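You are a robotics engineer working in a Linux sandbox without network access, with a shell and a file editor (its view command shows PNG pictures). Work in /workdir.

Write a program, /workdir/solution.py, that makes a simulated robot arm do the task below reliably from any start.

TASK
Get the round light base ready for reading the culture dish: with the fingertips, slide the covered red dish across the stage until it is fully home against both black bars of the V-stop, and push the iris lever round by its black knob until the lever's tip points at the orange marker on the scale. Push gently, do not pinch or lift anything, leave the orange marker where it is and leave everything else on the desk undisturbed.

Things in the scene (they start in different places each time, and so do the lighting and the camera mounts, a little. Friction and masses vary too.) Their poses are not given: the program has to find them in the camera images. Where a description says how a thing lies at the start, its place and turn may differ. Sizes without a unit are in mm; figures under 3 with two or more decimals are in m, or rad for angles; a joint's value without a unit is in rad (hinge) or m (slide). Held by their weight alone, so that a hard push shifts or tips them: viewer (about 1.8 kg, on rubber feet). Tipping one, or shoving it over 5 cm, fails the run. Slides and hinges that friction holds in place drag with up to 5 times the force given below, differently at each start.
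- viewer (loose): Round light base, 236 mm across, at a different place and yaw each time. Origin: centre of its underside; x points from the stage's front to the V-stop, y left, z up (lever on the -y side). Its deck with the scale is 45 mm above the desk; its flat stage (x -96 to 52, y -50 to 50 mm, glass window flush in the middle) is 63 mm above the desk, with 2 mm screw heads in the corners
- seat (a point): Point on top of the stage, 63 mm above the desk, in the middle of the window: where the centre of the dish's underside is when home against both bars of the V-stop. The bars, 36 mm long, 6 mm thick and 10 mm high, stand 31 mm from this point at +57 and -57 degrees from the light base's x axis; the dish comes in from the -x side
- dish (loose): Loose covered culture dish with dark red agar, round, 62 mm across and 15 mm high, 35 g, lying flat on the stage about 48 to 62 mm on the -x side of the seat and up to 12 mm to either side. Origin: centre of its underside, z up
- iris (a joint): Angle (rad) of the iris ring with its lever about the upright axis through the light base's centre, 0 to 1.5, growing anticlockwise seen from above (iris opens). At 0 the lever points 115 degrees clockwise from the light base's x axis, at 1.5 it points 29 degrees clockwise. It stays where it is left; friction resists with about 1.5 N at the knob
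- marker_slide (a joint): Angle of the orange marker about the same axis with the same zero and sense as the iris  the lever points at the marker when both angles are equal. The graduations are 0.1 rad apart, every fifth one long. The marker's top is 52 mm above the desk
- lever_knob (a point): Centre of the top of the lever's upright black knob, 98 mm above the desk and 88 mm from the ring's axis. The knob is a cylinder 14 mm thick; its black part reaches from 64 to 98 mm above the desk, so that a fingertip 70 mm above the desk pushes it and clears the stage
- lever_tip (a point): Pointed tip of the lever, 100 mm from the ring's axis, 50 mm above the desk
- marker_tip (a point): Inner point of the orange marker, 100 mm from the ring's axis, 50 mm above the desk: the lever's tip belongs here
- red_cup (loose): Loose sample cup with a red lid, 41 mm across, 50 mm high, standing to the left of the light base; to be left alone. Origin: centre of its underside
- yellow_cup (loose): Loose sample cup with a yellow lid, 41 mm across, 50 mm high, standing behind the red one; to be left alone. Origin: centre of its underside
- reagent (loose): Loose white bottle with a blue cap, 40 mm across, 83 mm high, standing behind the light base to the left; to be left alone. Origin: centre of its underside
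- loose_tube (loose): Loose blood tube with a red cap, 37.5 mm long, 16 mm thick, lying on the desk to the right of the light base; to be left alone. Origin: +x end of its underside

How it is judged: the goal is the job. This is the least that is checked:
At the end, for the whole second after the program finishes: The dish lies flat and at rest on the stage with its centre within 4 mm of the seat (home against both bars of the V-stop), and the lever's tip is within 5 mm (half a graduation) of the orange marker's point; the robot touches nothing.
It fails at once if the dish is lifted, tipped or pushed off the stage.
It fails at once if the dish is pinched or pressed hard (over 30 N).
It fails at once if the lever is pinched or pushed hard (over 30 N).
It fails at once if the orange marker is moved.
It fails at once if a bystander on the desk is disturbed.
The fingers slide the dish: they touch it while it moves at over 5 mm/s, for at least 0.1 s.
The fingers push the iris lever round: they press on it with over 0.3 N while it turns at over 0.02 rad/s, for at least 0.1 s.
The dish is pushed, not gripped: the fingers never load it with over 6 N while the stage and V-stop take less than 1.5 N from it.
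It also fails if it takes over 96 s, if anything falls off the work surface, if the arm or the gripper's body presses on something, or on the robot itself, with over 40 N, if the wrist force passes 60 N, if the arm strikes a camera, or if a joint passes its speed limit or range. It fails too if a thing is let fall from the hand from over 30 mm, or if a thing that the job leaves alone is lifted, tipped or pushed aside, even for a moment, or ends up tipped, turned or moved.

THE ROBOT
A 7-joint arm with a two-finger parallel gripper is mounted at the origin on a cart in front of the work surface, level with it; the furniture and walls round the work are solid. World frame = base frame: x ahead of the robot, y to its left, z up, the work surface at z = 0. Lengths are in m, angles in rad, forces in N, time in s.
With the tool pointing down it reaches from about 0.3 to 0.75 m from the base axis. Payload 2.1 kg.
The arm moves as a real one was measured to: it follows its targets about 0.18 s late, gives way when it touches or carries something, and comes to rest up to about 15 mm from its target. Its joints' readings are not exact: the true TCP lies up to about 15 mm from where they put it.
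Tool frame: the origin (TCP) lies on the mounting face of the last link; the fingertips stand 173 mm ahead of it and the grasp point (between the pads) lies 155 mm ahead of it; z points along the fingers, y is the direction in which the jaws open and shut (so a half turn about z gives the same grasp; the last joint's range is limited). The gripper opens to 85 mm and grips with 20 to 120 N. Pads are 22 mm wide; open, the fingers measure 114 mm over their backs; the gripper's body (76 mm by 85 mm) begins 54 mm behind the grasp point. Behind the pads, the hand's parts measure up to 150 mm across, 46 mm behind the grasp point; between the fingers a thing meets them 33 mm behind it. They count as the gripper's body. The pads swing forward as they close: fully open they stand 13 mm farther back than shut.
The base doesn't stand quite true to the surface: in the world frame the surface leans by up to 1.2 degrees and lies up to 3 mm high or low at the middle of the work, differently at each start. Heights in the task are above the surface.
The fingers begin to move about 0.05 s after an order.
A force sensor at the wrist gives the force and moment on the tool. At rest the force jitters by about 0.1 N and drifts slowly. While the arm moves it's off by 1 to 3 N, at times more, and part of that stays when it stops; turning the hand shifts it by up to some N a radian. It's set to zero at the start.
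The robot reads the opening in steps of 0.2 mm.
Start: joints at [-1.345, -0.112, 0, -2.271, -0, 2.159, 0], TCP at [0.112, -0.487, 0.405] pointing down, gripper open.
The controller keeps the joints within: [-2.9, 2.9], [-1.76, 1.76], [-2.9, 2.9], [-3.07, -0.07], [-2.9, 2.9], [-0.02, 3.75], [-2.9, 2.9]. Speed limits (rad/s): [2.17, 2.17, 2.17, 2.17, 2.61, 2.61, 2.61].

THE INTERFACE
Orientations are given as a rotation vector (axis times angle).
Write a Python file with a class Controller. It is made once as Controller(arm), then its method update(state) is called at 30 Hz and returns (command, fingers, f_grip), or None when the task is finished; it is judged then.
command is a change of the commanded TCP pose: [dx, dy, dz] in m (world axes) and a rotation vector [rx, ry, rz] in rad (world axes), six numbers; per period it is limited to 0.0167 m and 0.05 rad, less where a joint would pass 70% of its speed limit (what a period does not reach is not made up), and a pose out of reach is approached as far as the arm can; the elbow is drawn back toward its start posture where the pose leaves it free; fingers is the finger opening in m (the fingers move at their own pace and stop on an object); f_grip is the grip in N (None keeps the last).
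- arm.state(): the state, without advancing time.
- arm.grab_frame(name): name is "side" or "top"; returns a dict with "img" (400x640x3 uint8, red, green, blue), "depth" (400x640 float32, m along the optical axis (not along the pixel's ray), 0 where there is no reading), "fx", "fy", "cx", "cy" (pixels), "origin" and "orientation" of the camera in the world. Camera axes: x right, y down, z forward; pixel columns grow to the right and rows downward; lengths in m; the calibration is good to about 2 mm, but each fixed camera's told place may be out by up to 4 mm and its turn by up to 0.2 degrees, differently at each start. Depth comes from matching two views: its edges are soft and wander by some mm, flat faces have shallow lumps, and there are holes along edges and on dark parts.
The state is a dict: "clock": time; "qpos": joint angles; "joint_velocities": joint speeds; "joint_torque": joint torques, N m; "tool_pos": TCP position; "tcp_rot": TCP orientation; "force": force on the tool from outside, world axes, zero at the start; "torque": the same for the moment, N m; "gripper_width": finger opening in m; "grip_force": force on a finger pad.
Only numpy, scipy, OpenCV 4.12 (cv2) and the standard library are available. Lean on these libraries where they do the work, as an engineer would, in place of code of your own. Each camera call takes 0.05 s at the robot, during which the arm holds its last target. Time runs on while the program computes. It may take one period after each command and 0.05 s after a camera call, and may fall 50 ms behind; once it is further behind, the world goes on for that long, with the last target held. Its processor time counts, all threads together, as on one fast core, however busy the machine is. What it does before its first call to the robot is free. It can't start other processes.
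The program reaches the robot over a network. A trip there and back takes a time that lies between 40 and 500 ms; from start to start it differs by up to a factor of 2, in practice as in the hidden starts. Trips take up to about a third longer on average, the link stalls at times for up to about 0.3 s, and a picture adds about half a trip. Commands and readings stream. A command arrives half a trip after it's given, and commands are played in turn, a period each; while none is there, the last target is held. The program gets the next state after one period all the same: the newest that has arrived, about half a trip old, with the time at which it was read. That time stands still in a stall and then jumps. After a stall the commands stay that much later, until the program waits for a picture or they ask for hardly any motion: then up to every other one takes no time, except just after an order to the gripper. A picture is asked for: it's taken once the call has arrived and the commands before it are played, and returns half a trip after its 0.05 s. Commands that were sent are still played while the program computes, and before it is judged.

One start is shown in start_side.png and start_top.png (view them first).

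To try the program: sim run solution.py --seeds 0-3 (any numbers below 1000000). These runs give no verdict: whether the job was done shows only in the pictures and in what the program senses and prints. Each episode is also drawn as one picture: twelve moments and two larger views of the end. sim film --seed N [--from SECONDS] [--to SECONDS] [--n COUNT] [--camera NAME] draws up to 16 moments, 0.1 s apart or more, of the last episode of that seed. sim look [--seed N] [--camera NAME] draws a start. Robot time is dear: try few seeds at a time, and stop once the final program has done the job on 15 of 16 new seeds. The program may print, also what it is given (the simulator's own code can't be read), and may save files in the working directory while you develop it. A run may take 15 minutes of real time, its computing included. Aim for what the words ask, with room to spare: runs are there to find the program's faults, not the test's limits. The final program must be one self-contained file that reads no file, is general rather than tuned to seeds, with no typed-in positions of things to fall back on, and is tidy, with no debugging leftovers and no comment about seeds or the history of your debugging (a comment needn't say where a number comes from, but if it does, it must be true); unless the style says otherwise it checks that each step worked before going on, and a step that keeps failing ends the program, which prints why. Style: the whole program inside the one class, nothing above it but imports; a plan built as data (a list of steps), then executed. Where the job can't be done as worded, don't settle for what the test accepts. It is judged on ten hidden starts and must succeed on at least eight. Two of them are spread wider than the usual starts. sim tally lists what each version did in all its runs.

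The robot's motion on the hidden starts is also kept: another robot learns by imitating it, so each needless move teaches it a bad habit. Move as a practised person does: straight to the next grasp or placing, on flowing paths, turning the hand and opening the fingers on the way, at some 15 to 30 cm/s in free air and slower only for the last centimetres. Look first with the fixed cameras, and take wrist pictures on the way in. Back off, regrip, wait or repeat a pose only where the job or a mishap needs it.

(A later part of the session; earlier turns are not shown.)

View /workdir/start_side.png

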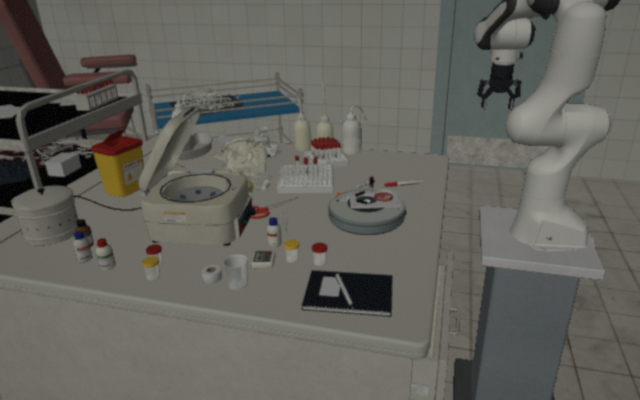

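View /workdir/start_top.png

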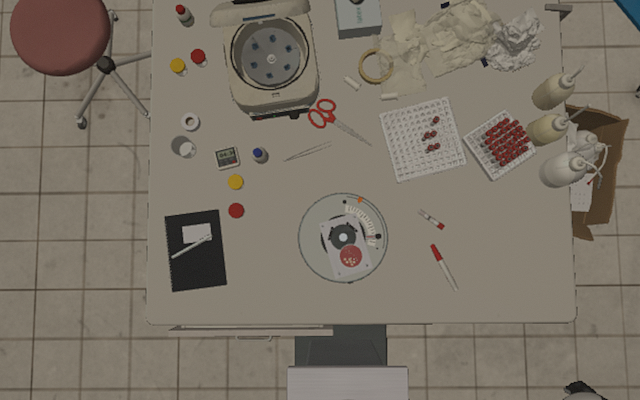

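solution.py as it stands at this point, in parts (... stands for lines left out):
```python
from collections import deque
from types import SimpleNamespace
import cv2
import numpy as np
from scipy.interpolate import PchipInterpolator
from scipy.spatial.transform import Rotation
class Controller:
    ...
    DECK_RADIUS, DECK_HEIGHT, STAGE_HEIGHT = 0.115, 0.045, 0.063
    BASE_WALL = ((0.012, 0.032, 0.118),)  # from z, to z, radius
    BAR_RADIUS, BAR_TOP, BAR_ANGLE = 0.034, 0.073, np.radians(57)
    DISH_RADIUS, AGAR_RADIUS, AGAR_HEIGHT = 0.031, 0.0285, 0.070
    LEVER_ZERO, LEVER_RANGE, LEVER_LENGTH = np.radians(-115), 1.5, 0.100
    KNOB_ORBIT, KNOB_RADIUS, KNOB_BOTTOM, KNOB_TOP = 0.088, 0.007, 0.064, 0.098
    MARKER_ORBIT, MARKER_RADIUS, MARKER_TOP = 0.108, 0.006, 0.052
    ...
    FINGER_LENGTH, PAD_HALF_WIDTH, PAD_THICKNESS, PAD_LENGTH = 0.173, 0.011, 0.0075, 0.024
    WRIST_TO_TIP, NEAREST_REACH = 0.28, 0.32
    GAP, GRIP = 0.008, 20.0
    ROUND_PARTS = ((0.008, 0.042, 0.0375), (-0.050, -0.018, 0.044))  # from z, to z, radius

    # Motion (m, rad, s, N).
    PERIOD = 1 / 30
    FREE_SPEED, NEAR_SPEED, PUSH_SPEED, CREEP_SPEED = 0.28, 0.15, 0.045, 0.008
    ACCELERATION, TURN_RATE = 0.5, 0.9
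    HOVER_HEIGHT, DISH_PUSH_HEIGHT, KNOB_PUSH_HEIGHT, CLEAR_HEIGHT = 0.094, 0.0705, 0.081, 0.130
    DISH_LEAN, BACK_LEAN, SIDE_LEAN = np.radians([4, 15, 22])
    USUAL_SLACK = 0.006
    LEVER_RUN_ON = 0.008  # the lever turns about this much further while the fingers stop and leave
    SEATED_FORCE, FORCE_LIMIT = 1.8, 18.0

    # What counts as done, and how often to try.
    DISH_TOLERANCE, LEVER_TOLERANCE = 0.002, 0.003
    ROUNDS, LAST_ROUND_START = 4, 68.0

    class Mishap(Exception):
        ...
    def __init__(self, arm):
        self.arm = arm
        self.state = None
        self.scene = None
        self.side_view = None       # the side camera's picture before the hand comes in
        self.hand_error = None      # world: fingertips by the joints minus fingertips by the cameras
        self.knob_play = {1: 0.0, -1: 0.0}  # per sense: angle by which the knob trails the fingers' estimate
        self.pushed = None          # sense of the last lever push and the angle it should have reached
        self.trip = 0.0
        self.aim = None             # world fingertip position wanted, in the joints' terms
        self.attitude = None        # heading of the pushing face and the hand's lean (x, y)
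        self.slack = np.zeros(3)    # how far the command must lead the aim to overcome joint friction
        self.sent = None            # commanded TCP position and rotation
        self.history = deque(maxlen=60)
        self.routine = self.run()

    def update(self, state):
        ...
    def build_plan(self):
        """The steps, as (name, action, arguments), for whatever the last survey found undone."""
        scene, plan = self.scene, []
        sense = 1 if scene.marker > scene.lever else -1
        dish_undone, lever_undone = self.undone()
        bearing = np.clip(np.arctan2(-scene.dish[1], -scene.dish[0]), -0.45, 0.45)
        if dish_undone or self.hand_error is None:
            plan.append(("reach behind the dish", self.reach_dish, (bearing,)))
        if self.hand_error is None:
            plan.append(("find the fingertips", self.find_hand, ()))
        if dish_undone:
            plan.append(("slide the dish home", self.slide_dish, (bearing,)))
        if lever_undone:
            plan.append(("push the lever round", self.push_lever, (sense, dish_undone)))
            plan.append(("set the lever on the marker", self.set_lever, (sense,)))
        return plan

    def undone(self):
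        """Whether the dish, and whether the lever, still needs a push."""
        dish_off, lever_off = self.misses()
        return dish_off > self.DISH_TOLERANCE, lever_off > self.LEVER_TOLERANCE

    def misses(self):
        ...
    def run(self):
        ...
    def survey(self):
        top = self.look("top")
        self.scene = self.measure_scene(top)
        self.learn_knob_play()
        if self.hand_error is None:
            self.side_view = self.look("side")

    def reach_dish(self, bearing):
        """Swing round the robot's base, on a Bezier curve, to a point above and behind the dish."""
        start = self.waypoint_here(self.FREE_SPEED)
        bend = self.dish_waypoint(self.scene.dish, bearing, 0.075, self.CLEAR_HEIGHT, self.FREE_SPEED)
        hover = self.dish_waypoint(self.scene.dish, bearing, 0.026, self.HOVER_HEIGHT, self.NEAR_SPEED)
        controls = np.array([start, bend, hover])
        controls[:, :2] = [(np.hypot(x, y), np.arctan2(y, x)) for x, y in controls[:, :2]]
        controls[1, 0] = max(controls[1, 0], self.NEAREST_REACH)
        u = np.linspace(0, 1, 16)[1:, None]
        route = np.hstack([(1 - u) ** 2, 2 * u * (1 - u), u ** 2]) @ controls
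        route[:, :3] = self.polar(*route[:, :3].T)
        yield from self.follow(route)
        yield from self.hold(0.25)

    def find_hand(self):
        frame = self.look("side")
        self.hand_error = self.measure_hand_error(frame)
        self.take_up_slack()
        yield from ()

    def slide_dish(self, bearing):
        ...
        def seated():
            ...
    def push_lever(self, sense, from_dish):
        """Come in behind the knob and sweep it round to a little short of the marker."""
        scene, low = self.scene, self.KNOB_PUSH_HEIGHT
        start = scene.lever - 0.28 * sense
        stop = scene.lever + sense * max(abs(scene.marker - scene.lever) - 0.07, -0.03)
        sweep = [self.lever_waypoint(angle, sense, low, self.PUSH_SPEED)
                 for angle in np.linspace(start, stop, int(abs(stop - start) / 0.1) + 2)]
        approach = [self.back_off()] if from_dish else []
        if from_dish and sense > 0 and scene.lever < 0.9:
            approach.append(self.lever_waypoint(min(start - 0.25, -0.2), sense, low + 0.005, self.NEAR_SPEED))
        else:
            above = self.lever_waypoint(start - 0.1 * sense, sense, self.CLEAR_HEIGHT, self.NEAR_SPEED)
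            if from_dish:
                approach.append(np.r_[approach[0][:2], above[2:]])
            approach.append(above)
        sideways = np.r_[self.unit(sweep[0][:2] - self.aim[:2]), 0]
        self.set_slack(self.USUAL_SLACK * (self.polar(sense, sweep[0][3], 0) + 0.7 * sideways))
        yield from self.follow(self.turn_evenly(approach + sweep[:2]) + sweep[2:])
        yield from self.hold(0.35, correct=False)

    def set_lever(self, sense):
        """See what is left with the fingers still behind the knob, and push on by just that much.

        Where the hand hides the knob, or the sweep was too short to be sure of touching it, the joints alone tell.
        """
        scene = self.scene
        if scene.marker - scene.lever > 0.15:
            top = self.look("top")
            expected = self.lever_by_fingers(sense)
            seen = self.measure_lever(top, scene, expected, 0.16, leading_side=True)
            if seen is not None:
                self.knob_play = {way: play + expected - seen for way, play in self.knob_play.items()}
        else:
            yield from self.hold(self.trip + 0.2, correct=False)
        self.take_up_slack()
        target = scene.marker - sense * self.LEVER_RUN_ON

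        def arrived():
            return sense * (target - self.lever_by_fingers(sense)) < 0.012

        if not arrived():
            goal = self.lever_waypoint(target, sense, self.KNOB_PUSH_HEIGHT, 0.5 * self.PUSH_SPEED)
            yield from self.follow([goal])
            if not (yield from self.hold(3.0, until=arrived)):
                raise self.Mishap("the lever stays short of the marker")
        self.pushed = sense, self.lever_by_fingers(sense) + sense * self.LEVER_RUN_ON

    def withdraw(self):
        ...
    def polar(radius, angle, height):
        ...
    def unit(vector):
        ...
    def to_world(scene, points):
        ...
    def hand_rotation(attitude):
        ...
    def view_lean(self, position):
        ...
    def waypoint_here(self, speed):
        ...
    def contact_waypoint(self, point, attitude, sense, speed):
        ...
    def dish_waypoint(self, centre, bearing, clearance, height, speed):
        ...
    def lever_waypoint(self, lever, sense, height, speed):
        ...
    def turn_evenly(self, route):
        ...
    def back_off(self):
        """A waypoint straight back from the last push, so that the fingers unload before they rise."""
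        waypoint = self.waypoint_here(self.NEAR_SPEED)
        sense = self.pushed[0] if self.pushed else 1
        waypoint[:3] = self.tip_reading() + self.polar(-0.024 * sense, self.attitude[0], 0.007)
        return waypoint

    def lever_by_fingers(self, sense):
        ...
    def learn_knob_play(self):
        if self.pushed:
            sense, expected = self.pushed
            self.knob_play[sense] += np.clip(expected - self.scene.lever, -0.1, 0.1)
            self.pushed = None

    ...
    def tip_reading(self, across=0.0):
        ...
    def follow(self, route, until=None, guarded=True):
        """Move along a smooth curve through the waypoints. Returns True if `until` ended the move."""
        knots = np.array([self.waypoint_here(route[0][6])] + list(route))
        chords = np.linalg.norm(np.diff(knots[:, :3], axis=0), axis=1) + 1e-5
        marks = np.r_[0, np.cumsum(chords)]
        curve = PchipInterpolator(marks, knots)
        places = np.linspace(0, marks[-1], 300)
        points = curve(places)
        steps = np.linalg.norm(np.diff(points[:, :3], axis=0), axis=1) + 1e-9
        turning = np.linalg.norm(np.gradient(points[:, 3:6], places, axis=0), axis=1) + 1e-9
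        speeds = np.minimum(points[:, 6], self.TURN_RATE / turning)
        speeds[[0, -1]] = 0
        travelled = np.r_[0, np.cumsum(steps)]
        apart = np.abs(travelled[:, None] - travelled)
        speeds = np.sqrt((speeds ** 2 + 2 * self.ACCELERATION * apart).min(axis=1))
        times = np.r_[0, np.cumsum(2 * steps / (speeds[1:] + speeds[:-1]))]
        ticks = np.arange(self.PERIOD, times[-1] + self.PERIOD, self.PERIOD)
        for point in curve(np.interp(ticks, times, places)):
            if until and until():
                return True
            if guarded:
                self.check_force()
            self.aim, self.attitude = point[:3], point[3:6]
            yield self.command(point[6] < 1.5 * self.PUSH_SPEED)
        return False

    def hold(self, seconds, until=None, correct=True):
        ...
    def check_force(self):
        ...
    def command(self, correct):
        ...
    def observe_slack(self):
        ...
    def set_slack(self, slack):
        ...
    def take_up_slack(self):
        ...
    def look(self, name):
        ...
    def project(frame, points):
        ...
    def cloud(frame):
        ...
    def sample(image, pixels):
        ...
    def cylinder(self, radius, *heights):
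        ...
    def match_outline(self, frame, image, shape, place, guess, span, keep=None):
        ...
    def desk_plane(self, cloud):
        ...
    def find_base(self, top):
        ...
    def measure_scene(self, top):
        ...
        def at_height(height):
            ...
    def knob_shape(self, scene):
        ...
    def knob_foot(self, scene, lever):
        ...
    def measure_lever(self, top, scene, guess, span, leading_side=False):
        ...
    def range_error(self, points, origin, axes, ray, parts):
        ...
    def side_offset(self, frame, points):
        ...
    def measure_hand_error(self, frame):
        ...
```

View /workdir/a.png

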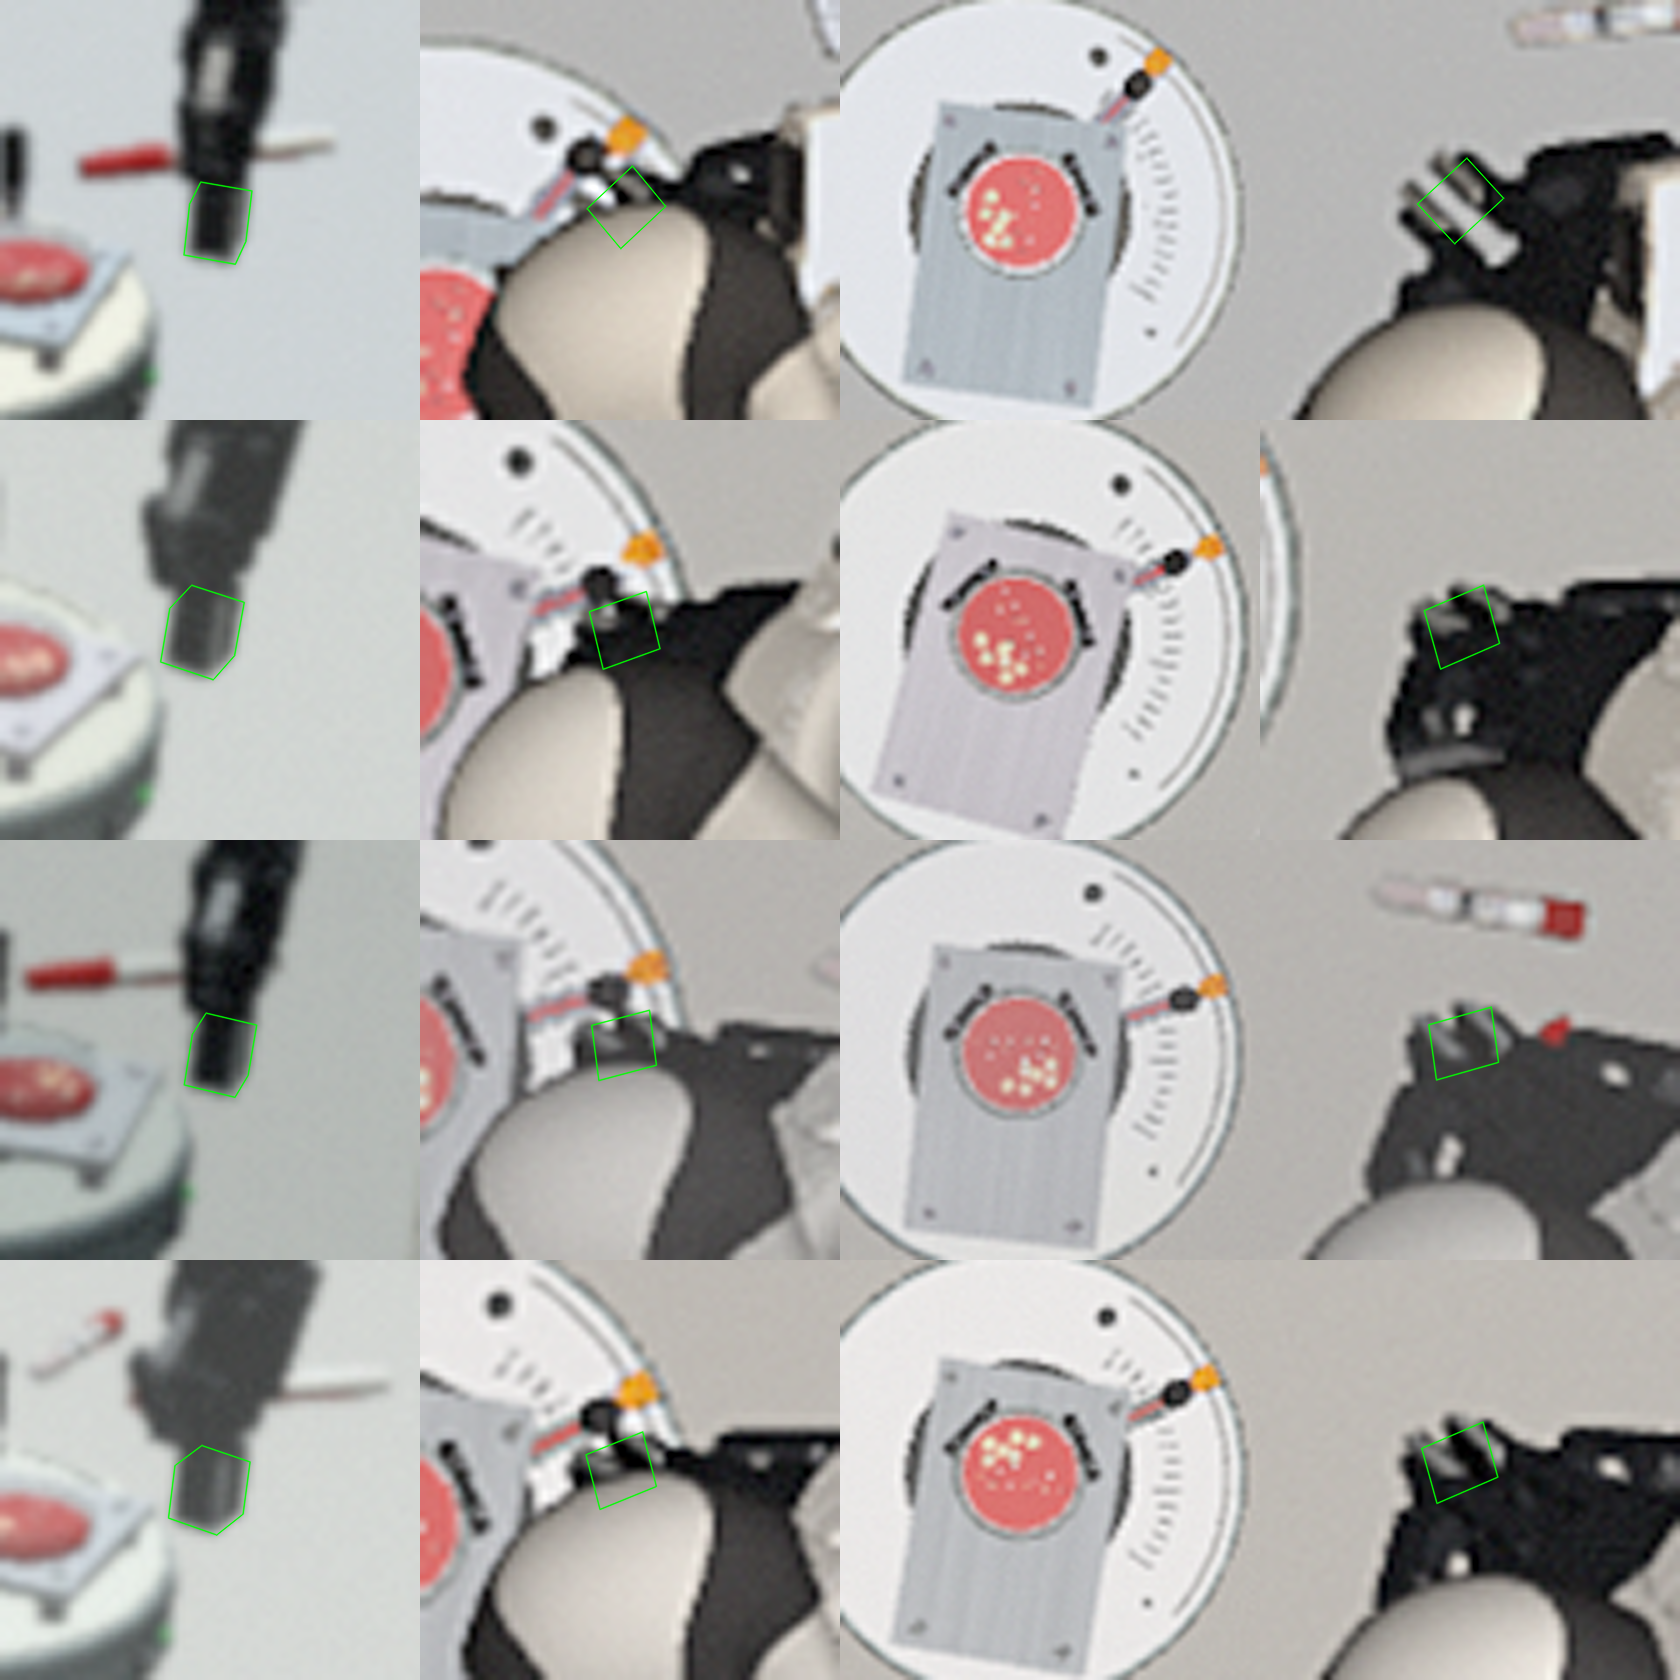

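```bash
cd /workdir; python3 - <<'E'
s=open('solution.py').read()
def rep(a,b):
    global s
    assert s.count(a)==1,a
    s=s.replace(a,b)
a=s.index('    def set_lever');b=s.index('        self.take_up_slack()\n        target')
s=s[:a]+'''    def set_lever(self, sense):
        """See what is left with the fingers still behind the knob, and push on by just that much.

        In a clockwise push the hand hides the knob, and the joints alone tell.
        """
        scene = self.scene
        top = self.look("top")
        expected = self.lever_by_fingers(sense)
        seen = self.measure_lever(top, scene, expected, 0.16, leading_side=True) if sense > 0 else None
        if seen is not None and seen > scene.lever + 0.03:
            self.knob_play = {way: play + expected - seen for way, play in self.knob_play.items()}
'''+s[b:]
rep("abs(scene.marker - scene.lever) - 0.07, -0.03)","abs(scene.marker - scene.lever) - self.LOOK_BEFORE_MARKER, -0.05)")
rep("    LEVER_RUN_ON =","    LOOK_BEFORE_MARKER = 0.17\n    LEVER_RUN_ON =")
rep("+ 0.7 * sideways))","+ 0.4 * sideways))\n        self.sense = sense")
rep("self.hold(3.0, until=arrived)","self.hold(5.0, until=arrived)")
rep("self.pushed = sense, self.lever_by_fingers(sense) + sense * self.LEVER_RUN_ON","self.lever_left_at = self.lever_by_fingers(sense) + sense * self.LEVER_RUN_ON")
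rep("        self.pushed = None          # sense of the last lever push and the angle it should have reached\n","        self.lever_left_at = None   # the angle that the last lever push should have reached\n        self.sense = 1              # 1 while the fingers push with their front, -1 with their rear\n")
rep('''        sense = self.pushed[0] if self.pushed else 1
''','')
rep("self.polar(-0.024 * sense, self.attitude[0], 0.007)","self.polar(-0.024 * self.sense, self.attitude[0], 0.012)")
rep('''        if self.pushed:
            sense, expected = self.pushed
            self.knob_play[sense] += np.clip(expected - self.scene.lever, -0.1, 0.1)
            self.pushed = None''','''        if self.lever_left_at is not None:
            self.knob_play[self.sense] += np.clip(self.lever_left_at - self.scene.lever, -0.1, 0.1)
            self.lever_left_at = None''')
rep('''        if dish_undone or self.hand_error is None:
            plan.append(("reach behind the dish", self.reach_dish, (bearing,)))
        if self.hand_error is None:
            plan.append(("find the fingertips", self.find_hand, ()))
        if dish_undone:
            plan.append(("slide the dish home", self.slide_dish, (bearing,)))
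        if lever_undone:
            plan.append(("push the lever round", self.push_lever, (sense, dish_undone)))
            plan.append(("set the lever on the marker", self.set_lever, (sense,)))
''','''        if dish_undone:
            plan += [("reach behind the dish", self.reach_dish, (bearing,)),
                     ("find the fingertips", self.find_hand, ()),
                     ("slide the dish home", self.slide_dish, (bearing,))]
        if lever_undone:
            plan += [("push the lever round", self.push_lever, (sense, dish_undone)),
                     ("set the lever on the marker", self.set_lever, (sense,))]
''')
rep("        return dish_off > self.DISH_TOLERANCE, lever_off","        return dish_off > self.DISH_TOLERANCE or self.hand_error is None, lever_off")
rep("        if self.hand_error is None:\n            self.side_view","        if self.undone()[0]:\n            self.side_view")
rep('''        yield from self.follow(route)
        yield from self.hold(0.25)

    def find_hand(self):
        frame = self.look("side")
        self.hand_error = self.measure_hand_error(frame)
        self.take_up_slack()
        yield from ()
''','''        self.sense = 1
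        self.set_slack(np.zeros(3))
        yield from self.follow(route)

    def find_hand(self):
        yield from self.hold(0.25, correct=False)
        self.hand_error = self.measure_hand_error(self.look("side"))
        self.take_up_slack()
''')
rep("ACCELERATION, TURN_RATE = 0.5, 0.9","ACCELERATION, TURN_RATES = 0.5, np.array([1.1, 0.5, 0.5])")
a=s.index("        steps = np.linalg.norm(np.diff(points");b=s.index("        speeds[[0, -1]] = 0")
s=s[:a]+'''        steps = np.linalg.norm(np.diff(points[:, :3], axis=0), axis=1) + 1e-9
        travelled = np.r_[0, np.cumsum(steps)]
        rates = np.gradient(points[:, :6], travelled, axis=0)
        turning = np.linalg.norm(rates[:, 3:] / self.TURN_RATES, axis=1) + 1e-9
        bending = np.linalg.norm(np.gradient(rates[:, :3], travelled, axis=0), axis=1) + 1e-9
        speeds = np.minimum.reduce([points[:, 6], 1 / turning, np.sqrt(2 * self.ACCELERATION / bending)])
'''+s[b:]
rep("        speeds[[0, -1]] = 0\n        travelled = np.r_[0, np.cumsum(steps)]\n","        speeds[[0, -1]] = 0\n")
open('solution.py','w').write(s)
E
python3 scr.py; python3 scr.py cw; cat solution.py
```

```text
{'', 'Done: dish 0.0 mm from the seat, lever 0.0 mm from the marker'}
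[ 0.55 -0.04] -0.46 0.70 push_lever 5 [-0.61 -0.02  0.13 -2.65 -0.22  2.63 -1.67] [-0.33  0.28  0.58 -2.32  1.12  2.82  0.86] 0.55 12.0
[0.54 0.1 ] -0.36 0.69 push_lever 5 [-0.36 -0.05  0.06 -2.66 -0.26  2.56 -1.1 ] [-0.09  0.22  0.71 -2.37  1.05  2.78  1.08] 0.55 12.2
[0.53 0.13] -0.41 0.67 push_lever 5 [-0.35 -0.09  0.07 -2.67 -0.25  2.53 -1.44] [-0.03  0.25  0.75 -2.35  0.99  2.77  1.14] 0.55 13.2
[0.47 0.18] -0.41 0.67 push_lever 5 [-0.33 -0.21 -0.08 -2.77 -0.24  2.5  -1.31] [ 0.11  0.14  0.81 -2.47  1.09  2.77  1.37] 0.56 13.5
[0.57 0.07] -0.31 0.67 push_lever 5 [-0.46  0.02  0.17 -2.58 -0.25  2.6  -1.11] [-0.13  0.27  0.66 -2.29  1.06  2.8   0.88] 0.55 12.0
[ 0.54 -0.11] -0.25 0.65 push_lever 7 [-0.76 -0.03  0.18 -2.66 -0.15  2.65 -1.59] [-0.43  0.29  0.47 -2.31  1.08  2.82  0.42] 0.55 10.9
[0.55 0.07] -0.16 0.65 push_lever 5 [-0.45 -0.08  0.13 -2.67 -0.19  2.58 -1.45] [-0.18  0.27  0.62 -2.34  1.02  2.8   0.52] 0.55 11.7
[0.49 0.06] -0.36 0.65 push_lever 5 [-0.32 -0.21 -0.11 -2.8  -0.16  2.58 -1.3 ] [-0.09  0.1   0.69 -2.54  1.1   2.8   0.79] 0.55 11.8
[-1.12 -0.4  -0.25 -2.99 -0.28  2.46 -2.69] [ 0.12  0.56  0.81 -2.07  1.15  2.88  1.37] 0.7311561379505988 0.5364323110944045
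{'', 'Done: dish 0.0 mm from the seat, lever 0.0 mm from the marker'}
[ 0.53 -0.1 ] 0.48 0.61 withdraw 7 [-0.66 -0.   -0.03 -2.62 -0.21  2.29 -2.03] [-0.23  0.47  0.28 -1.89  0.94  2.71 -0.64] 0.69 13.0
[ 0.56 -0.12] 0.26 0.57 withdraw 7 [-0.8   0.11 -0.02 -2.44 -0.16  2.18 -1.69] [-0.3   0.58  0.29 -1.7   0.93  2.7  -0.58] 0.73 12.2
[ 0.49 -0.07] 0.17 0.55 withdraw 7 [-0.54 -0.14 -0.03 -2.8  -0.15  2.3  -1.64] [-0.27  0.37  0.32 -2.04  0.94  2.76 -0.31] 0.55 12.1
[ 0.56 -0.07] 0.47 0.54 withdraw 7 [-0.61  0.05 -0.05 -2.58 -0.21  2.24 -1.57] [-0.18  0.54  0.34 -1.78  0.89  2.7  -0.46] 0.59 13.4
[0.5  0.01] 0.47 0.53 withdraw 7 [-0.45 -0.11 -0.1  -2.76 -0.17  2.31 -1.64] [-0.09  0.38  0.32 -2.04  0.81  2.73 -0.57] 0.65 12.7
[0.58 0.08] 0.46 0.53 withdraw 7 [-0.43  0.02  0.01 -2.56 -0.19  2.16 -1.45] [ 0.02  0.6   0.48 -1.67  0.84  2.69 -0.25] 0.55 13.1
[ 0.59 -0.1 ] 0.21 0.52 withdraw 7 [-0.75  0.14 -0.03 -2.45 -0.17  2.14 -1.48] [-0.25  0.64  0.33 -1.6   0.87  2.67 -0.47] 0.60 12.6
[ 0.54 -0.  ] 0.50 0.52 withdraw 7 [-0.5  -0.01 -0.02 -2.64 -0.2   2.25 -1.55] [-0.09  0.5   0.38 -1.86  0.82  2.71 -0.46] 0.58 13.1
[-0.8  -0.4  -0.3  -2.99 -0.28  2.11 -2.03] [ 0.26  0.7   0.81 -1.51  0.99  2.78  1.37] 0.7311561379505988 0.4308636518973422
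from collections import deque
from types import SimpleNamespace

import cv2
import numpy as np
from scipy.interpolate import PchipInterpolator
from scipy.spatial.transform import Rotation


class Controller:
    """Slides the dish home and pushes the iris lever to the marker with the nearly shut fingers.

    The top camera measures the light base and all that is on it. The side camera measures how far
    the fingertips are from where the joints put them. Every round builds a list of steps for what
    is still undone, executes it and checks the result with the top camera.
    Positions are in the light base's frame unless they are called world positions.
    """

    # Light base (m, rad).
    DECK_RADIUS, DECK_HEIGHT, STAGE_HEIGHT = 0.115, 0.045, 0.063
    BASE_WALL = ((0.012, 0.032, 0.118),)  # from z, to z, radius
    BAR_RADIUS, BAR_TOP, BAR_ANGLE = 0.034, 0.073, np.radians(57)
    DISH_RADIUS, AGAR_RADIUS, AGAR_HEIGHT = 0.031, 0.0285, 0.070
    LEVER_ZERO, LEVER_RANGE, LEVER_LENGTH = np.radians(-115), 1.5, 0.100
    KNOB_ORBIT, KNOB_RADIUS, KNOB_BOTTOM, KNOB_TOP = 0.088, 0.007, 0.064, 0.098
    MARKER_ORBIT, MARKER_RADIUS, MARKER_TOP = 0.108, 0.006, 0.052

    # Hand, in the tool frame. The narrow gap widens the pushing face and is too small to hold anything.
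    FINGER_LENGTH, PAD_HALF_WIDTH, PAD_THICKNESS, PAD_LENGTH = 0.173, 0.011, 0.0075, 0.024
    WRIST_TO_TIP, NEAREST_REACH = 0.28, 0.32
    GAP, GRIP = 0.008, 20.0
    ROUND_PARTS = ((0.008, 0.042, 0.0375), (-0.050, -0.018, 0.044))  # from z, to z, radius

    # Motion (m, rad, s, N).
    PERIOD = 1 / 30
    FREE_SPEED, NEAR_SPEED, PUSH_SPEED, CREEP_SPEED = 0.28, 0.15, 0.045, 0.008
    ACCELERATION, TURN_RATES = 0.5, np.array([1.1, 0.5, 0.5])
    HOVER_HEIGHT, DISH_PUSH_HEIGHT, KNOB_PUSH_HEIGHT, CLEAR_HEIGHT = 0.094, 0.0705, 0.081, 0.130
    DISH_LEAN, BACK_LEAN, SIDE_LEAN = np.radians([4, 15, 22])
    USUAL_SLACK = 0.006
    LOOK_BEFORE_MARKER = 0.17
    LEVER_RUN_ON = 0.008  # the lever turns about this much further while the fingers stop and leave
    SEATED_FORCE, FORCE_LIMIT = 1.8, 18.0

    # What counts as done, and how often to try.
    DISH_TOLERANCE, LEVER_TOLERANCE = 0.002, 0.003
    ROUNDS, LAST_ROUND_START = 4, 68.0

    class Mishap(Exception):
        """A step did not have the effect it should have."""

    def __init__(self, arm):
        self.arm = arm
        self.state = None
        self.scene = None
        self.side_view = None       # the side camera's picture before the hand comes in
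        self.hand_error = None      # world: fingertips by the joints minus fingertips by the cameras
        self.knob_play = {1: 0.0, -1: 0.0}  # per sense: angle by which the knob trails the fingers' estimate
        self.lever_left_at = None   # the angle that the last lever push should have reached
        self.sense = 1              # 1 while the fingers push with their front, -1 with their rear
        self.trip = 0.0
        self.aim = None             # world fingertip position wanted, in the joints' terms
        self.attitude = None        # heading of the pushing face and the hand's lean (x, y)
        self.slack = np.zeros(3)    # how far the command must lead the aim to overcome joint friction
        self.sent = None            # commanded TCP position and rotation
        self.history = deque(maxlen=60)
        self.routine = self.run()

    def update(self, state):
        self.state = state
        command = next(self.routine, None)
        return None if command is None else (command, self.GAP, self.GRIP)

    # ------------------------------------------------------------------ plan

    def build_plan(self):
        """The steps, as (name, action, arguments), for whatever the last survey found undone."""
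        scene, plan = self.scene, []
        sense = 1 if scene.marker > scene.lever else -1
        dish_undone, lever_undone = self.undone()
        bearing = np.clip(np.arctan2(-scene.dish[1], -scene.dish[0]), -0.45, 0.45)
        if dish_undone:
            plan += [("reach behind the dish", self.reach_dish, (bearing,)),
                     ("find the fingertips", self.find_hand, ()),
                     ("slide the dish home", self.slide_dish, (bearing,))]
        if lever_undone:
            plan += [("push the lever round", self.push_lever, (sense, dish_undone)),
                     ("set the lever on the marker", self.set_lever, (sense,))]
        return plan

    def undone(self):
        """Whether the dish, and whether the lever, still needs a push."""
        dish_off, lever_off = self.misses()
        return dish_off > self.DISH_TOLERANCE or self.hand_error is None, lever_off > self.LEVER_TOLERANCE

    def misses(self):
        scene = self.scene
        return np.hypot(*scene.dish), abs(scene.marker - scene.lever) * self.LEVER_LENGTH

    def run(self):
        rotation = Rotation.from_rotvec(self.state["tcp_rot"])
        self.sent = np.array(self.state["tool_pos"]), rotation
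        self.aim = self.tip_reading()
        face = rotation.apply([1, 0, 0])
        self.attitude = np.array([np.arctan2(face[1], face[0]), 0.0, 0.0])

        trouble = "the pushes fell short or went too far"
        for attempt in range(self.ROUNDS + 1):
            name = "survey the light base"
            try:
                self.survey()
                report = "dish %.1f mm from the seat, lever %.1f mm from the marker" % tuple(
                    1000 * miss for miss in self.misses())
                if not any(self.undone()):
                    print("Done:", report)
                    return
                if attempt == self.ROUNDS or self.state["clock"] > self.LAST_ROUND_START:
                    trouble += "; " + report
                    break
                for name, action, arguments in self.build_plan():
                    yield from action(*arguments)
            except self.Mishap as mishap:
                trouble = f"could not {name}: {mishap}"
                print("Mishap:", trouble)
            if self.scene is not None:
                yield from self.withdraw()
        print("Giving up:", trouble)

    # ------------------------------------------------------------------ steps

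    def survey(self):
        top = self.look("top")
        self.scene = self.measure_scene(top)
        self.learn_knob_play()
        if self.undone()[0]:
            self.side_view = self.look("side")

    def reach_dish(self, bearing):
        """Swing round the robot's base, on a Bezier curve, to a point above and behind the dish."""
        start = self.waypoint_here(self.FREE_SPEED)
        bend = self.dish_waypoint(self.scene.dish, bearing, 0.075, self.CLEAR_HEIGHT, self.FREE_SPEED)
        hover = self.dish_waypoint(self.scene.dish, bearing, 0.026, self.HOVER_HEIGHT, self.NEAR_SPEED)
        controls = np.array([start, bend, hover])
        controls[:, :2] = [(np.hypot(x, y), np.arctan2(y, x)) for x, y in controls[:, :2]]
        controls[1, 0] = max(controls[1, 0], self.NEAREST_REACH)
        u = np.linspace(0, 1, 16)[1:, None]
        route = np.hstack([(1 - u) ** 2, 2 * u * (1 - u), u ** 2]) @ controls
        route[:, :3] = self.polar(*route[:, :3].T)
        self.sense = 1
        self.set_slack(np.zeros(3))
        yield from self.follow(route)

    def find_hand(self):
        yield from self.hold(0.25, correct=False)
        self.hand_error = self.measure_hand_error(self.look("side"))
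        self.take_up_slack()

    def slide_dish(self, bearing):
        """Glide down behind the dish and push it along the bearing until the V-stop pushes back."""
        dish, seat, low = self.scene.dish, np.zeros(2), self.DISH_PUSH_HEIGHT
        route = [self.dish_waypoint(dish, bearing, 0.009, low + 0.002, self.PUSH_SPEED),
                 self.dish_waypoint(dish, bearing, 0.002, low, self.PUSH_SPEED)]
        if np.hypot(*dish) > 0.020:
            route.append(self.dish_waypoint(seat, bearing, 0.012, low, self.PUSH_SPEED))
        home = self.dish_waypoint(seat, bearing, 0.0, low, 1.5 * self.CREEP_SPEED)
        route += [home] + [self.dish_waypoint(seat, bearing, -beyond, low, self.CREEP_SPEED) for beyond in (0.004, 0.022)]
        along = self.scene.axes @ self.polar(1.0, bearing, 0.0)
        recent, unloaded = deque(maxlen=3), deque([self.state["force"] @ along], maxlen=30)

        def seated():
            recent.append(self.state["force"] @ along)
            resistance = np.median(unloaded) - np.mean(recent)
            to_go = (home[:3] - self.tip_reading()) @ along
            if to_go < 0.010:
                return resistance > self.SEATED_FORCE
            if resistance > 3 * self.SEATED_FORCE:
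                raise self.Mishap("something blocks the way %.0f mm before the seat" % (1000 * to_go))
            unloaded.append(recent[-1])
            return False

        if not (yield from self.follow(route, until=seated)):
            raise self.Mishap("the V-stop never pushed back")

    def push_lever(self, sense, from_dish):
        """Come in behind the knob and sweep it round to a little short of the marker."""
        scene, low = self.scene, self.KNOB_PUSH_HEIGHT
        start = scene.lever - 0.28 * sense
        stop = scene.lever + sense * max(abs(scene.marker - scene.lever) - self.LOOK_BEFORE_MARKER, -0.05)
        sweep = [self.lever_waypoint(angle, sense, low, self.PUSH_SPEED)
                 for angle in np.linspace(start, stop, int(abs(stop - start) / 0.1) + 2)]
        approach = [self.back_off()] if from_dish else []
        if from_dish and sense > 0 and scene.lever < 0.9:
            approach.append(self.lever_waypoint(min(start - 0.25, -0.2), sense, low + 0.005, self.NEAR_SPEED))
        else:
            above = self.lever_waypoint(start - 0.1 * sense, sense, self.CLEAR_HEIGHT, self.NEAR_SPEED)
            if from_dish:
                approach.append(np.r_[approach[0][:2], above[2:]])
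            approach.append(above)
        sideways = np.r_[self.unit(sweep[0][:2] - self.aim[:2]), 0]
        self.set_slack(self.USUAL_SLACK * (self.polar(sense, sweep[0][3], 0) + 0.4 * sideways))
        self.sense = sense
        yield from self.follow(self.turn_evenly(approach + sweep[:2]) + sweep[2:])
        yield from self.hold(0.35, correct=False)

    def set_lever(self, sense):
        """See what is left with the fingers still behind the knob, and push on by just that much.

        In a clockwise push the hand hides the knob, and the joints alone tell.
        """
        scene = self.scene
        top = self.look("top")
        expected = self.lever_by_fingers(sense)
        seen = self.measure_lever(top, scene, expected, 0.16, leading_side=True) if sense > 0 else None
        if seen is not None and seen > scene.lever + 0.03:
            self.knob_play = {way: play + expected - seen for way, play in self.knob_play.items()}
        self.take_up_slack()
        target = scene.marker - sense * self.LEVER_RUN_ON

        def arrived():
            return sense * (target - self.lever_by_fingers(sense)) < 0.012

        if not arrived():
            goal = self.lever_waypoint(target, sense, self.KNOB_PUSH_HEIGHT, 0.5 * self.PUSH_SPEED)
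            yield from self.follow([goal])
            if not (yield from self.hold(5.0, until=arrived)):
                raise self.Mishap("the lever stays short of the marker")
        self.lever_left_at = self.lever_by_fingers(sense) + sense * self.LEVER_RUN_ON

    def withdraw(self):
        """Leave whatever the fingers touch, rise and move aside so that the top camera sees the base."""
        scene = self.scene
        aside = self.waypoint_here(self.FREE_SPEED)
        aside[:3] = scene.origin + [-0.02, -0.18, self.CLEAR_HEIGHT + 0.03]
        if np.linalg.norm(aside[:3] - self.aim) < 0.03:
            return
        back = self.back_off()
        above = back.copy()
        above[:2] += 0.15 * (aside[:2] - back[:2])
        above[2], above[6] = max(back[2], scene.origin[2] + self.CLEAR_HEIGHT), self.FREE_SPEED
        aside[4:6] = self.view_lean(aside[:3])
        yield from self.follow(self.turn_evenly([back, above, aside]), guarded=False)
        yield from self.hold(0.2, correct=False)

    # ------------------------------------------------------------------ waypoints
    # A waypoint is [x, y, z, heading, lean x, lean y, speed], with the fingertips' world position.

    @staticmethod
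    def polar(radius, angle, height):
        return np.stack(np.broadcast_arrays(radius * np.cos(angle), radius * np.sin(angle), height), -1)
< truncated lines 270-363 >
...       steps = np.linalg.norm(np.diff(points[:, :3], axis=0), axis=1) + 1e-9
        travelled = np.r_[0, np.cumsum(steps)]
        rates = np.gradient(points[:, :6], travelled, axis=0)
        turning = np.linalg.norm(rates[:, 3:] / self.TURN_RATES, axis=1) + 1e-9
        bending = np.linalg.norm(np.gradient(rates[:, :3], travelled, axis=0), axis=1) + 1e-9
        speeds = np.minimum.reduce([points[:, 6], 1 / turning, np.sqrt(2 * self.ACCELERATION / bending)])
        speeds[[0, -1]] = 0
        apart = np.abs(travelled[:, None] - travelled)
        speeds = np.sqrt((speeds ** 2 + 2 * self.ACCELERATION * apart).min(axis=1))
        times = np.r_[0, np.cumsum(2 * steps / (speeds[1:] + speeds[:-1]))]
        ticks = np.arange(self.PERIOD, times[-1] + self.PERIOD, self.PERIOD)
        for point in curve(np.interp(ticks, times, places)):
            if until and until():
                return True
            if guarded:
                self.check_force()
            self.aim, self.attitude = point[:3], point[3:6]
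            yield self.command(point[6] < 1.5 * self.PUSH_SPEED)
        return False

    def hold(self, seconds, until=None, correct=True):
        for _ in range(round(seconds / self.PERIOD)):
            if until and until():
                return True
            if correct:
                self.check_force()
            yield self.command(correct)
        return False

    def check_force(self):
        force = np.linalg.norm(self.state["force"])
        if force > self.FORCE_LIMIT:
            raise self.Mishap("the hand met %.0f N" % force)

    def command(self, correct):
        if correct:
            self.observe_slack()
        self.history.append(np.r_[self.aim, self.aim + self.slack, correct])
        rotation = self.hand_rotation(self.attitude)
        position = self.aim + self.slack - rotation.apply([0, 0, self.FINGER_LENGTH])
        change = np.r_[position - self.sent[0], (rotation * self.sent[1].inv()).as_rotvec()]
        self.sent = position, rotation
        return change

    def observe_slack(self):
        """In slow moves, compare the reading with the command that it answers.

        The delay is known only roughly, so of the commands sent about one trip ago
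        the one whose aim lies nearest to the reading is taken.
        """
        newest, oldest = (round((self.trip + lag) / self.PERIOD) for lag in (0.1, 0.55))
        if len(self.history) < oldest:
            return
        window = np.array(self.history)[::-1][newest:oldest]
        tip = self.tip_reading()
        answered = window[np.linalg.norm(window[:, :3] - tip, axis=1).argmin()]
        if answered[6]:
            self.slack = np.clip(self.slack + 0.08 * (answered[3:6] - tip - self.slack), -0.035, 0.035)

    def set_slack(self, slack):
        """Split the present command anew into aim and slack; the command itself stays as it is."""
        self.aim, self.slack = self.aim + self.slack - slack, slack
        self.history.clear()

    def take_up_slack(self):
        """With the arm at rest, go on from where the fingertips are."""
        self.set_slack(self.aim + self.slack - self.tip_reading())
        self.history.extend([np.r_[self.aim, self.aim + self.slack, True]] * self.history.maxlen)

    # ------------------------------------------------------------------ cameras

    def look(self, name):
        before = self.arm.state()["clock"]
        frame = dict(self.arm.grab_frame(name))
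        self.state = self.arm.state()
        trip = np.clip((self.state["clock"] - before - 0.05) / 1.5, 0.04, 0.55)
        self.trip = trip if self.scene is None or not self.trip else 0.5 * (self.trip + trip)
        frame["axes"] = Rotation.from_rotvec(frame["orientation"]).as_matrix()
        frame["img"] = 255 * (frame["img"].astype(np.float32) / 255) ** 2.2  # edges blur evenly in linear light
        frame["dark"] = -frame["img"].max(axis=2)
        return frame

    @staticmethod
    def project(frame, points):
        local = (points - frame["origin"]) @ frame["axes"]
        return local[..., :2] / local[..., 2:] * [frame["fx"], frame["fy"]] + [frame["cx"], frame["cy"]]

    @staticmethod
    def cloud(frame):
        """World points for all pixels; NaN where there is no depth."""
        depth = np.where(frame["depth"] > 0, frame["depth"], np.nan)
        rows, columns = np.indices(depth.shape)
        local = np.dstack([(columns - frame["cx"]) / frame["fx"] * depth, (rows - frame["cy"]) / frame["fy"] * depth, depth])
        return local @ frame["axes"].T + frame["origin"]

    @staticmethod
    def sample(image, pixels):
        return cv2.remap(image, pixels.astype(np.float32), None, cv2.INTER_CUBIC, borderMode=cv2.BORDER_REPLICATE)

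    def cylinder(self, radius, *heights):
        return np.vstack([self.polar(radius, np.linspace(0, 2 * np.pi, 48, endpoint=False), h) for h in heights])

    def match_outline(self, frame, image, shape, place, guess, span, keep=None):
        """Find where a convex shape stands out most from its surroundings in a one-channel image.

        `place` turns rows of parameters into world positions, round which the points of `shape` lie;
        `keep` picks outline points by their outward normals. Returns the parameters and the contrast.
        """
        best = np.array(guess, float)
        for count in (41, 11, 11):
            centre = place(best[None])[0]
            hull = cv2.convexHull((self.project(frame, centre + shape) - self.project(frame, centre)).astype(np.float32))[:, 0]
            hull = np.vstack([hull, hull[:1]])
            marks = np.r_[0, np.cumsum(np.linalg.norm(np.diff(hull, axis=0), axis=1))]
            outline = np.column_stack([np.interp(np.linspace(0, marks[-1], 60, endpoint=False), marks, c) for c in hull.T])
            normals = (np.roll(outline, -1, 0) - np.roll(outline, 1, 0))[:, ::-1] * [1, -1]
            normals /= np.linalg.norm(normals, axis=1, keepdims=True)
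            if keep:
                outline, normals = outline[keep(normals)], normals[keep(normals)]
            grid = np.meshgrid(*[np.linspace(-span, span, count)] * len(best))
            candidates = best + np.column_stack([g.ravel() for g in grid])
            pixels = self.project(frame, place(candidates))[:, None] + outline
            contrast = self.sample(image, pixels - 0.8 * normals) - self.sample(image, pixels + 0.8 * normals)
            scores = (np.sign(contrast) * np.sqrt(np.abs(contrast))).mean(axis=1)
            best, span = candidates[scores.argmax()], 2 * span / (count - 1)
        return best, np.percentile(contrast[scores.argmax()], 30)

    def desk_plane(self, cloud):
        """Coefficients of the desk's height z = a x + b y + c within the arm's reach."""
        points = cloud[::2, ::2].reshape(-1, 3)
        points = points[(np.abs(points[:, 2]) < 0.025) & (np.abs(points[:, 0] - 0.55) < 0.25) & (np.abs(points[:, 1]) < 0.45)]
        if len(points) < 500:
            raise self.Mishap("the desk is not in view")
        terms, near = np.c_[points[:, :2], np.ones(len(points))], slice(None)
        for limit in (0.015, 0.010, 0.006, 0.005, 0.005):
            plane = np.linalg.lstsq(terms[near], points[near, 2], rcond=None)[0]
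            near = np.abs(terms @ plane - points[:, 2]) < limit
        return plane

    def find_base(self, top):
        """A first, rough frame: on the desk, under the largest free-standing disc of the deck's height."""
        cloud = self.cloud(top)
        plane = self.desk_plane(cloud)
        height = cloud[..., 2] - cloud[..., :2] @ plane[:2] - plane[2]
        radius = self.DECK_RADIUS * top["fx"] / (top["origin"][2] - self.DECK_HEIGHT)
        distance = np.hypot(*(np.indices((2 * int(1.3 * radius) + 1,) * 2) - int(1.3 * radius))) / radius
        inside, around = distance < 0.95, (distance > 1.1) & (distance < 1.3)
        score = (cv2.filter2D(((height > 0.035) & (height < 0.085)).astype(np.float32), -1, inside / inside.sum())
                 - cv2.filter2D((height > 0.02).astype(np.float32), -1, around / around.sum()))
        score[~((np.hypot(cloud[..., 0], cloud[..., 1]) < 0.8) & (cloud[..., 0] > 0.25))] = 0
        if score.max() < 0.55:
            raise self.Mishap("the light base is not in view")
        x, y, _ = cloud[np.unravel_index(score.argmax(), score.shape)]
        axes = Rotation.from_rotvec([plane[1], -plane[0], 0]).as_matrix()
        return SimpleNamespace(origin=np.array([x, y, plane @ [x, y, 1]]), axes=axes, yaw=0.0)

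    def measure_scene(self, top):
        """The base's frame, the dish's place in it and the angles of lever and marker."""
        known = self.scene or self.find_base(top)
        scene = SimpleNamespace(origin=known.origin, axes=known.axes, yaw=known.yaw, camera=top["origin"])
        red, green, blue = np.moveaxis(top["img"], 2, 0)

        def at_height(height):
            return lambda xy: self.to_world(scene, np.c_[xy, np.full(len(xy), height)])

        centre, contrast = self.match_outline(top, -top["dark"], self.cylinder(self.DECK_RADIUS, 0) @ scene.axes.T,
                                              at_height(self.DECK_HEIGHT), [0, 0], 0.02)
        if contrast < 5:
            raise self.Mishap("the rim of the light base is not clear")
        scene.origin = at_height(0.0)(centre[None])[0]

        turns = np.radians(np.arange(-90, 90, 0.5) if self.scene is None else np.arange(-10, 10, 0.5))
        bars = (turns[:, None] + [-self.BAR_ANGLE, self.BAR_ANGLE]).repeat(13, axis=1)
        lengthwise = self.polar(np.tile(np.linspace(-0.017, 0.017, 13), 2), bars + np.pi / 2, 0)
        on, beside = (self.sample(top["dark"], self.project(top, self.to_world(scene, self.polar(r, bars, self.BAR_TOP) + lengthwise)))
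                      for r in (self.BAR_RADIUS, self.BAR_RADIUS + 0.007))
        turn = turns[(on - beside).mean(axis=1).argmax()]
        scene.yaw += turn
        scene.axes = scene.axes @ Rotation.from_rotvec([0, 0, turn]).as_matrix()

        scene.dish, contrast = self.match_outline(top, red - 0.5 * (green + blue), self.cylinder(self.AGAR_RADIUS, 0),
                                                  at_height(self.AGAR_HEIGHT), [-0.035, 0], 0.05)
        if contrast < 8:
            raise self.Mishap("the dish is not in view")

        (scene.marker,), contrast = self.match_outline(
            top, red - blue, self.cylinder(self.MARKER_RADIUS, 0),
            lambda a: self.to_world(scene, self.polar(self.MARKER_ORBIT, self.LEVER_ZERO + a[:, 0], self.MARKER_TOP)),
            [self.LEVER_RANGE / 2], self.LEVER_RANGE / 2)
        if contrast < 8:
            raise self.Mishap("the orange marker is not in view")

        scene.lever = self.measure_lever(top, scene, self.LEVER_RANGE / 2, self.LEVER_RANGE / 2)
        if scene.lever is None:
            raise self.Mishap("the lever's knob is not in view")
        return scene

    def knob_shape(self, scene):
        return self.cylinder(self.KNOB_RADIUS, self.KNOB_BOTTOM, self.KNOB_TOP) @ scene.axes.T

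    def knob_foot(self, scene, lever):
        return self.to_world(scene, self.polar(self.KNOB_ORBIT, self.LEVER_ZERO + lever, 0.0))

    def measure_lever(self, top, scene, guess, span, leading_side=False):
        """The lever's angle, or None. With black fingers behind the black knob, only its leading side shows."""
        ends = self.project(top, self.knob_foot(scene, guess + np.array([-0.01, 0.01])))
        ahead = self.unit(ends[1] - ends[0])
        (lever,), contrast = self.match_outline(
            top, top["dark"], self.knob_shape(scene), lambda a: self.knob_foot(scene, a[:, 0]), [guess], span,
            (lambda normals: normals @ ahead > 0.1) if leading_side else None)
        return lever if contrast > 15 else None

    def range_error(self, points, origin, axes, ray, parts):
        """How far along the ray a body must move for its round parts to meet the depth points.

        The parts, each (from z, to z, radius), are coaxial with the z axis of the body's frame.
        """
        inward = (ray @ axes)[:2]
        slant = np.linalg.norm(inward)
        inward = inward / slant
        points = points[np.linalg.norm(points - origin, axis=1) < 0.2]
        error = 0.0
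        for _ in range(2):
            local = (points - origin - error * ray) @ axes
            depth, aside = local[:, :2] @ inward, local[:, :2] @ [-inward[1], inward[0]]
            gaps = []
            for low, high, radius in parts:
                on = (local[:, 2] > low) & (local[:, 2] < high) & (np.abs(aside) < 0.6 * radius)
                gap = depth[on] + np.sqrt(radius ** 2 - aside[on] ** 2)
                gaps.extend(gap[np.abs(gap) < 0.03])
            if len(gaps) < 30:
                raise self.Mishap("the side camera has too little depth")
            error += np.median(gaps) / slant
        return error

    def side_offset(self, frame, points):
        """Where the side camera sees the light base, minus where the top camera sees it."""
        scene = self.scene
        foot = self.knob_foot(scene, scene.lever)
        across = frame["axes"][:, :2].T
        shift, contrast = self.match_outline(frame, frame["dark"], self.knob_shape(scene),
                                             lambda s: foot + s @ across, [0, 0], 0.02)
        if contrast < 10:
            raise self.Mishap("the side camera does not see the knob")
        ray = self.unit(foot + [0, 0, self.KNOB_PUSH_HEIGHT] - frame["origin"])
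        offset = shift @ across
        return offset + ray * self.range_error(points, scene.origin + offset, scene.axes, ray, self.BASE_WALL)

    def measure_hand_error(self, frame):
        """The fingertips' outline gives their direction from the side camera, the wrist's depth their distance."""
        empty = self.side_view
        points = self.cloud(frame).reshape(-1, 3)
        offset = self.side_offset(empty, np.vstack([points, self.cloud(empty).reshape(-1, 3)]))
        axes = Rotation.from_rotvec(self.state["tcp_rot"]).as_matrix()
        tip = self.tip_reading() + offset
        half = self.PAD_THICKNESS + self.state["gripper_width"] / 2
        pads = np.array([[x, y, z] for x in (-self.PAD_HALF_WIDTH, self.PAD_HALF_WIDTH)
                         for y in (-half, half) for z in (-self.PAD_LENGTH, 0)]) @ axes.T
        across = frame["axes"][:, :2].T
        dimming = 100 * (1 - (frame["dark"] - 2) / (empty["dark"] - 2))
        shift, contrast = self.match_outline(frame, dimming, pads, lambda s: tip + s @ across, [0, 0], 0.03,
                                             lambda normals: normals[:, 1] > -0.4)
        if contrast < 10:
            raise self.Mishap("the fingertips are not in view")
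        tip = tip + shift @ across
        ray = self.unit(tip - frame["origin"])
        tip = tip + ray * self.range_error(points, tip - self.FINGER_LENGTH * axes[:, 2], axes, ray, self.ROUND_PARTS)
        return self.tip_reading() - (tip - offset)
```

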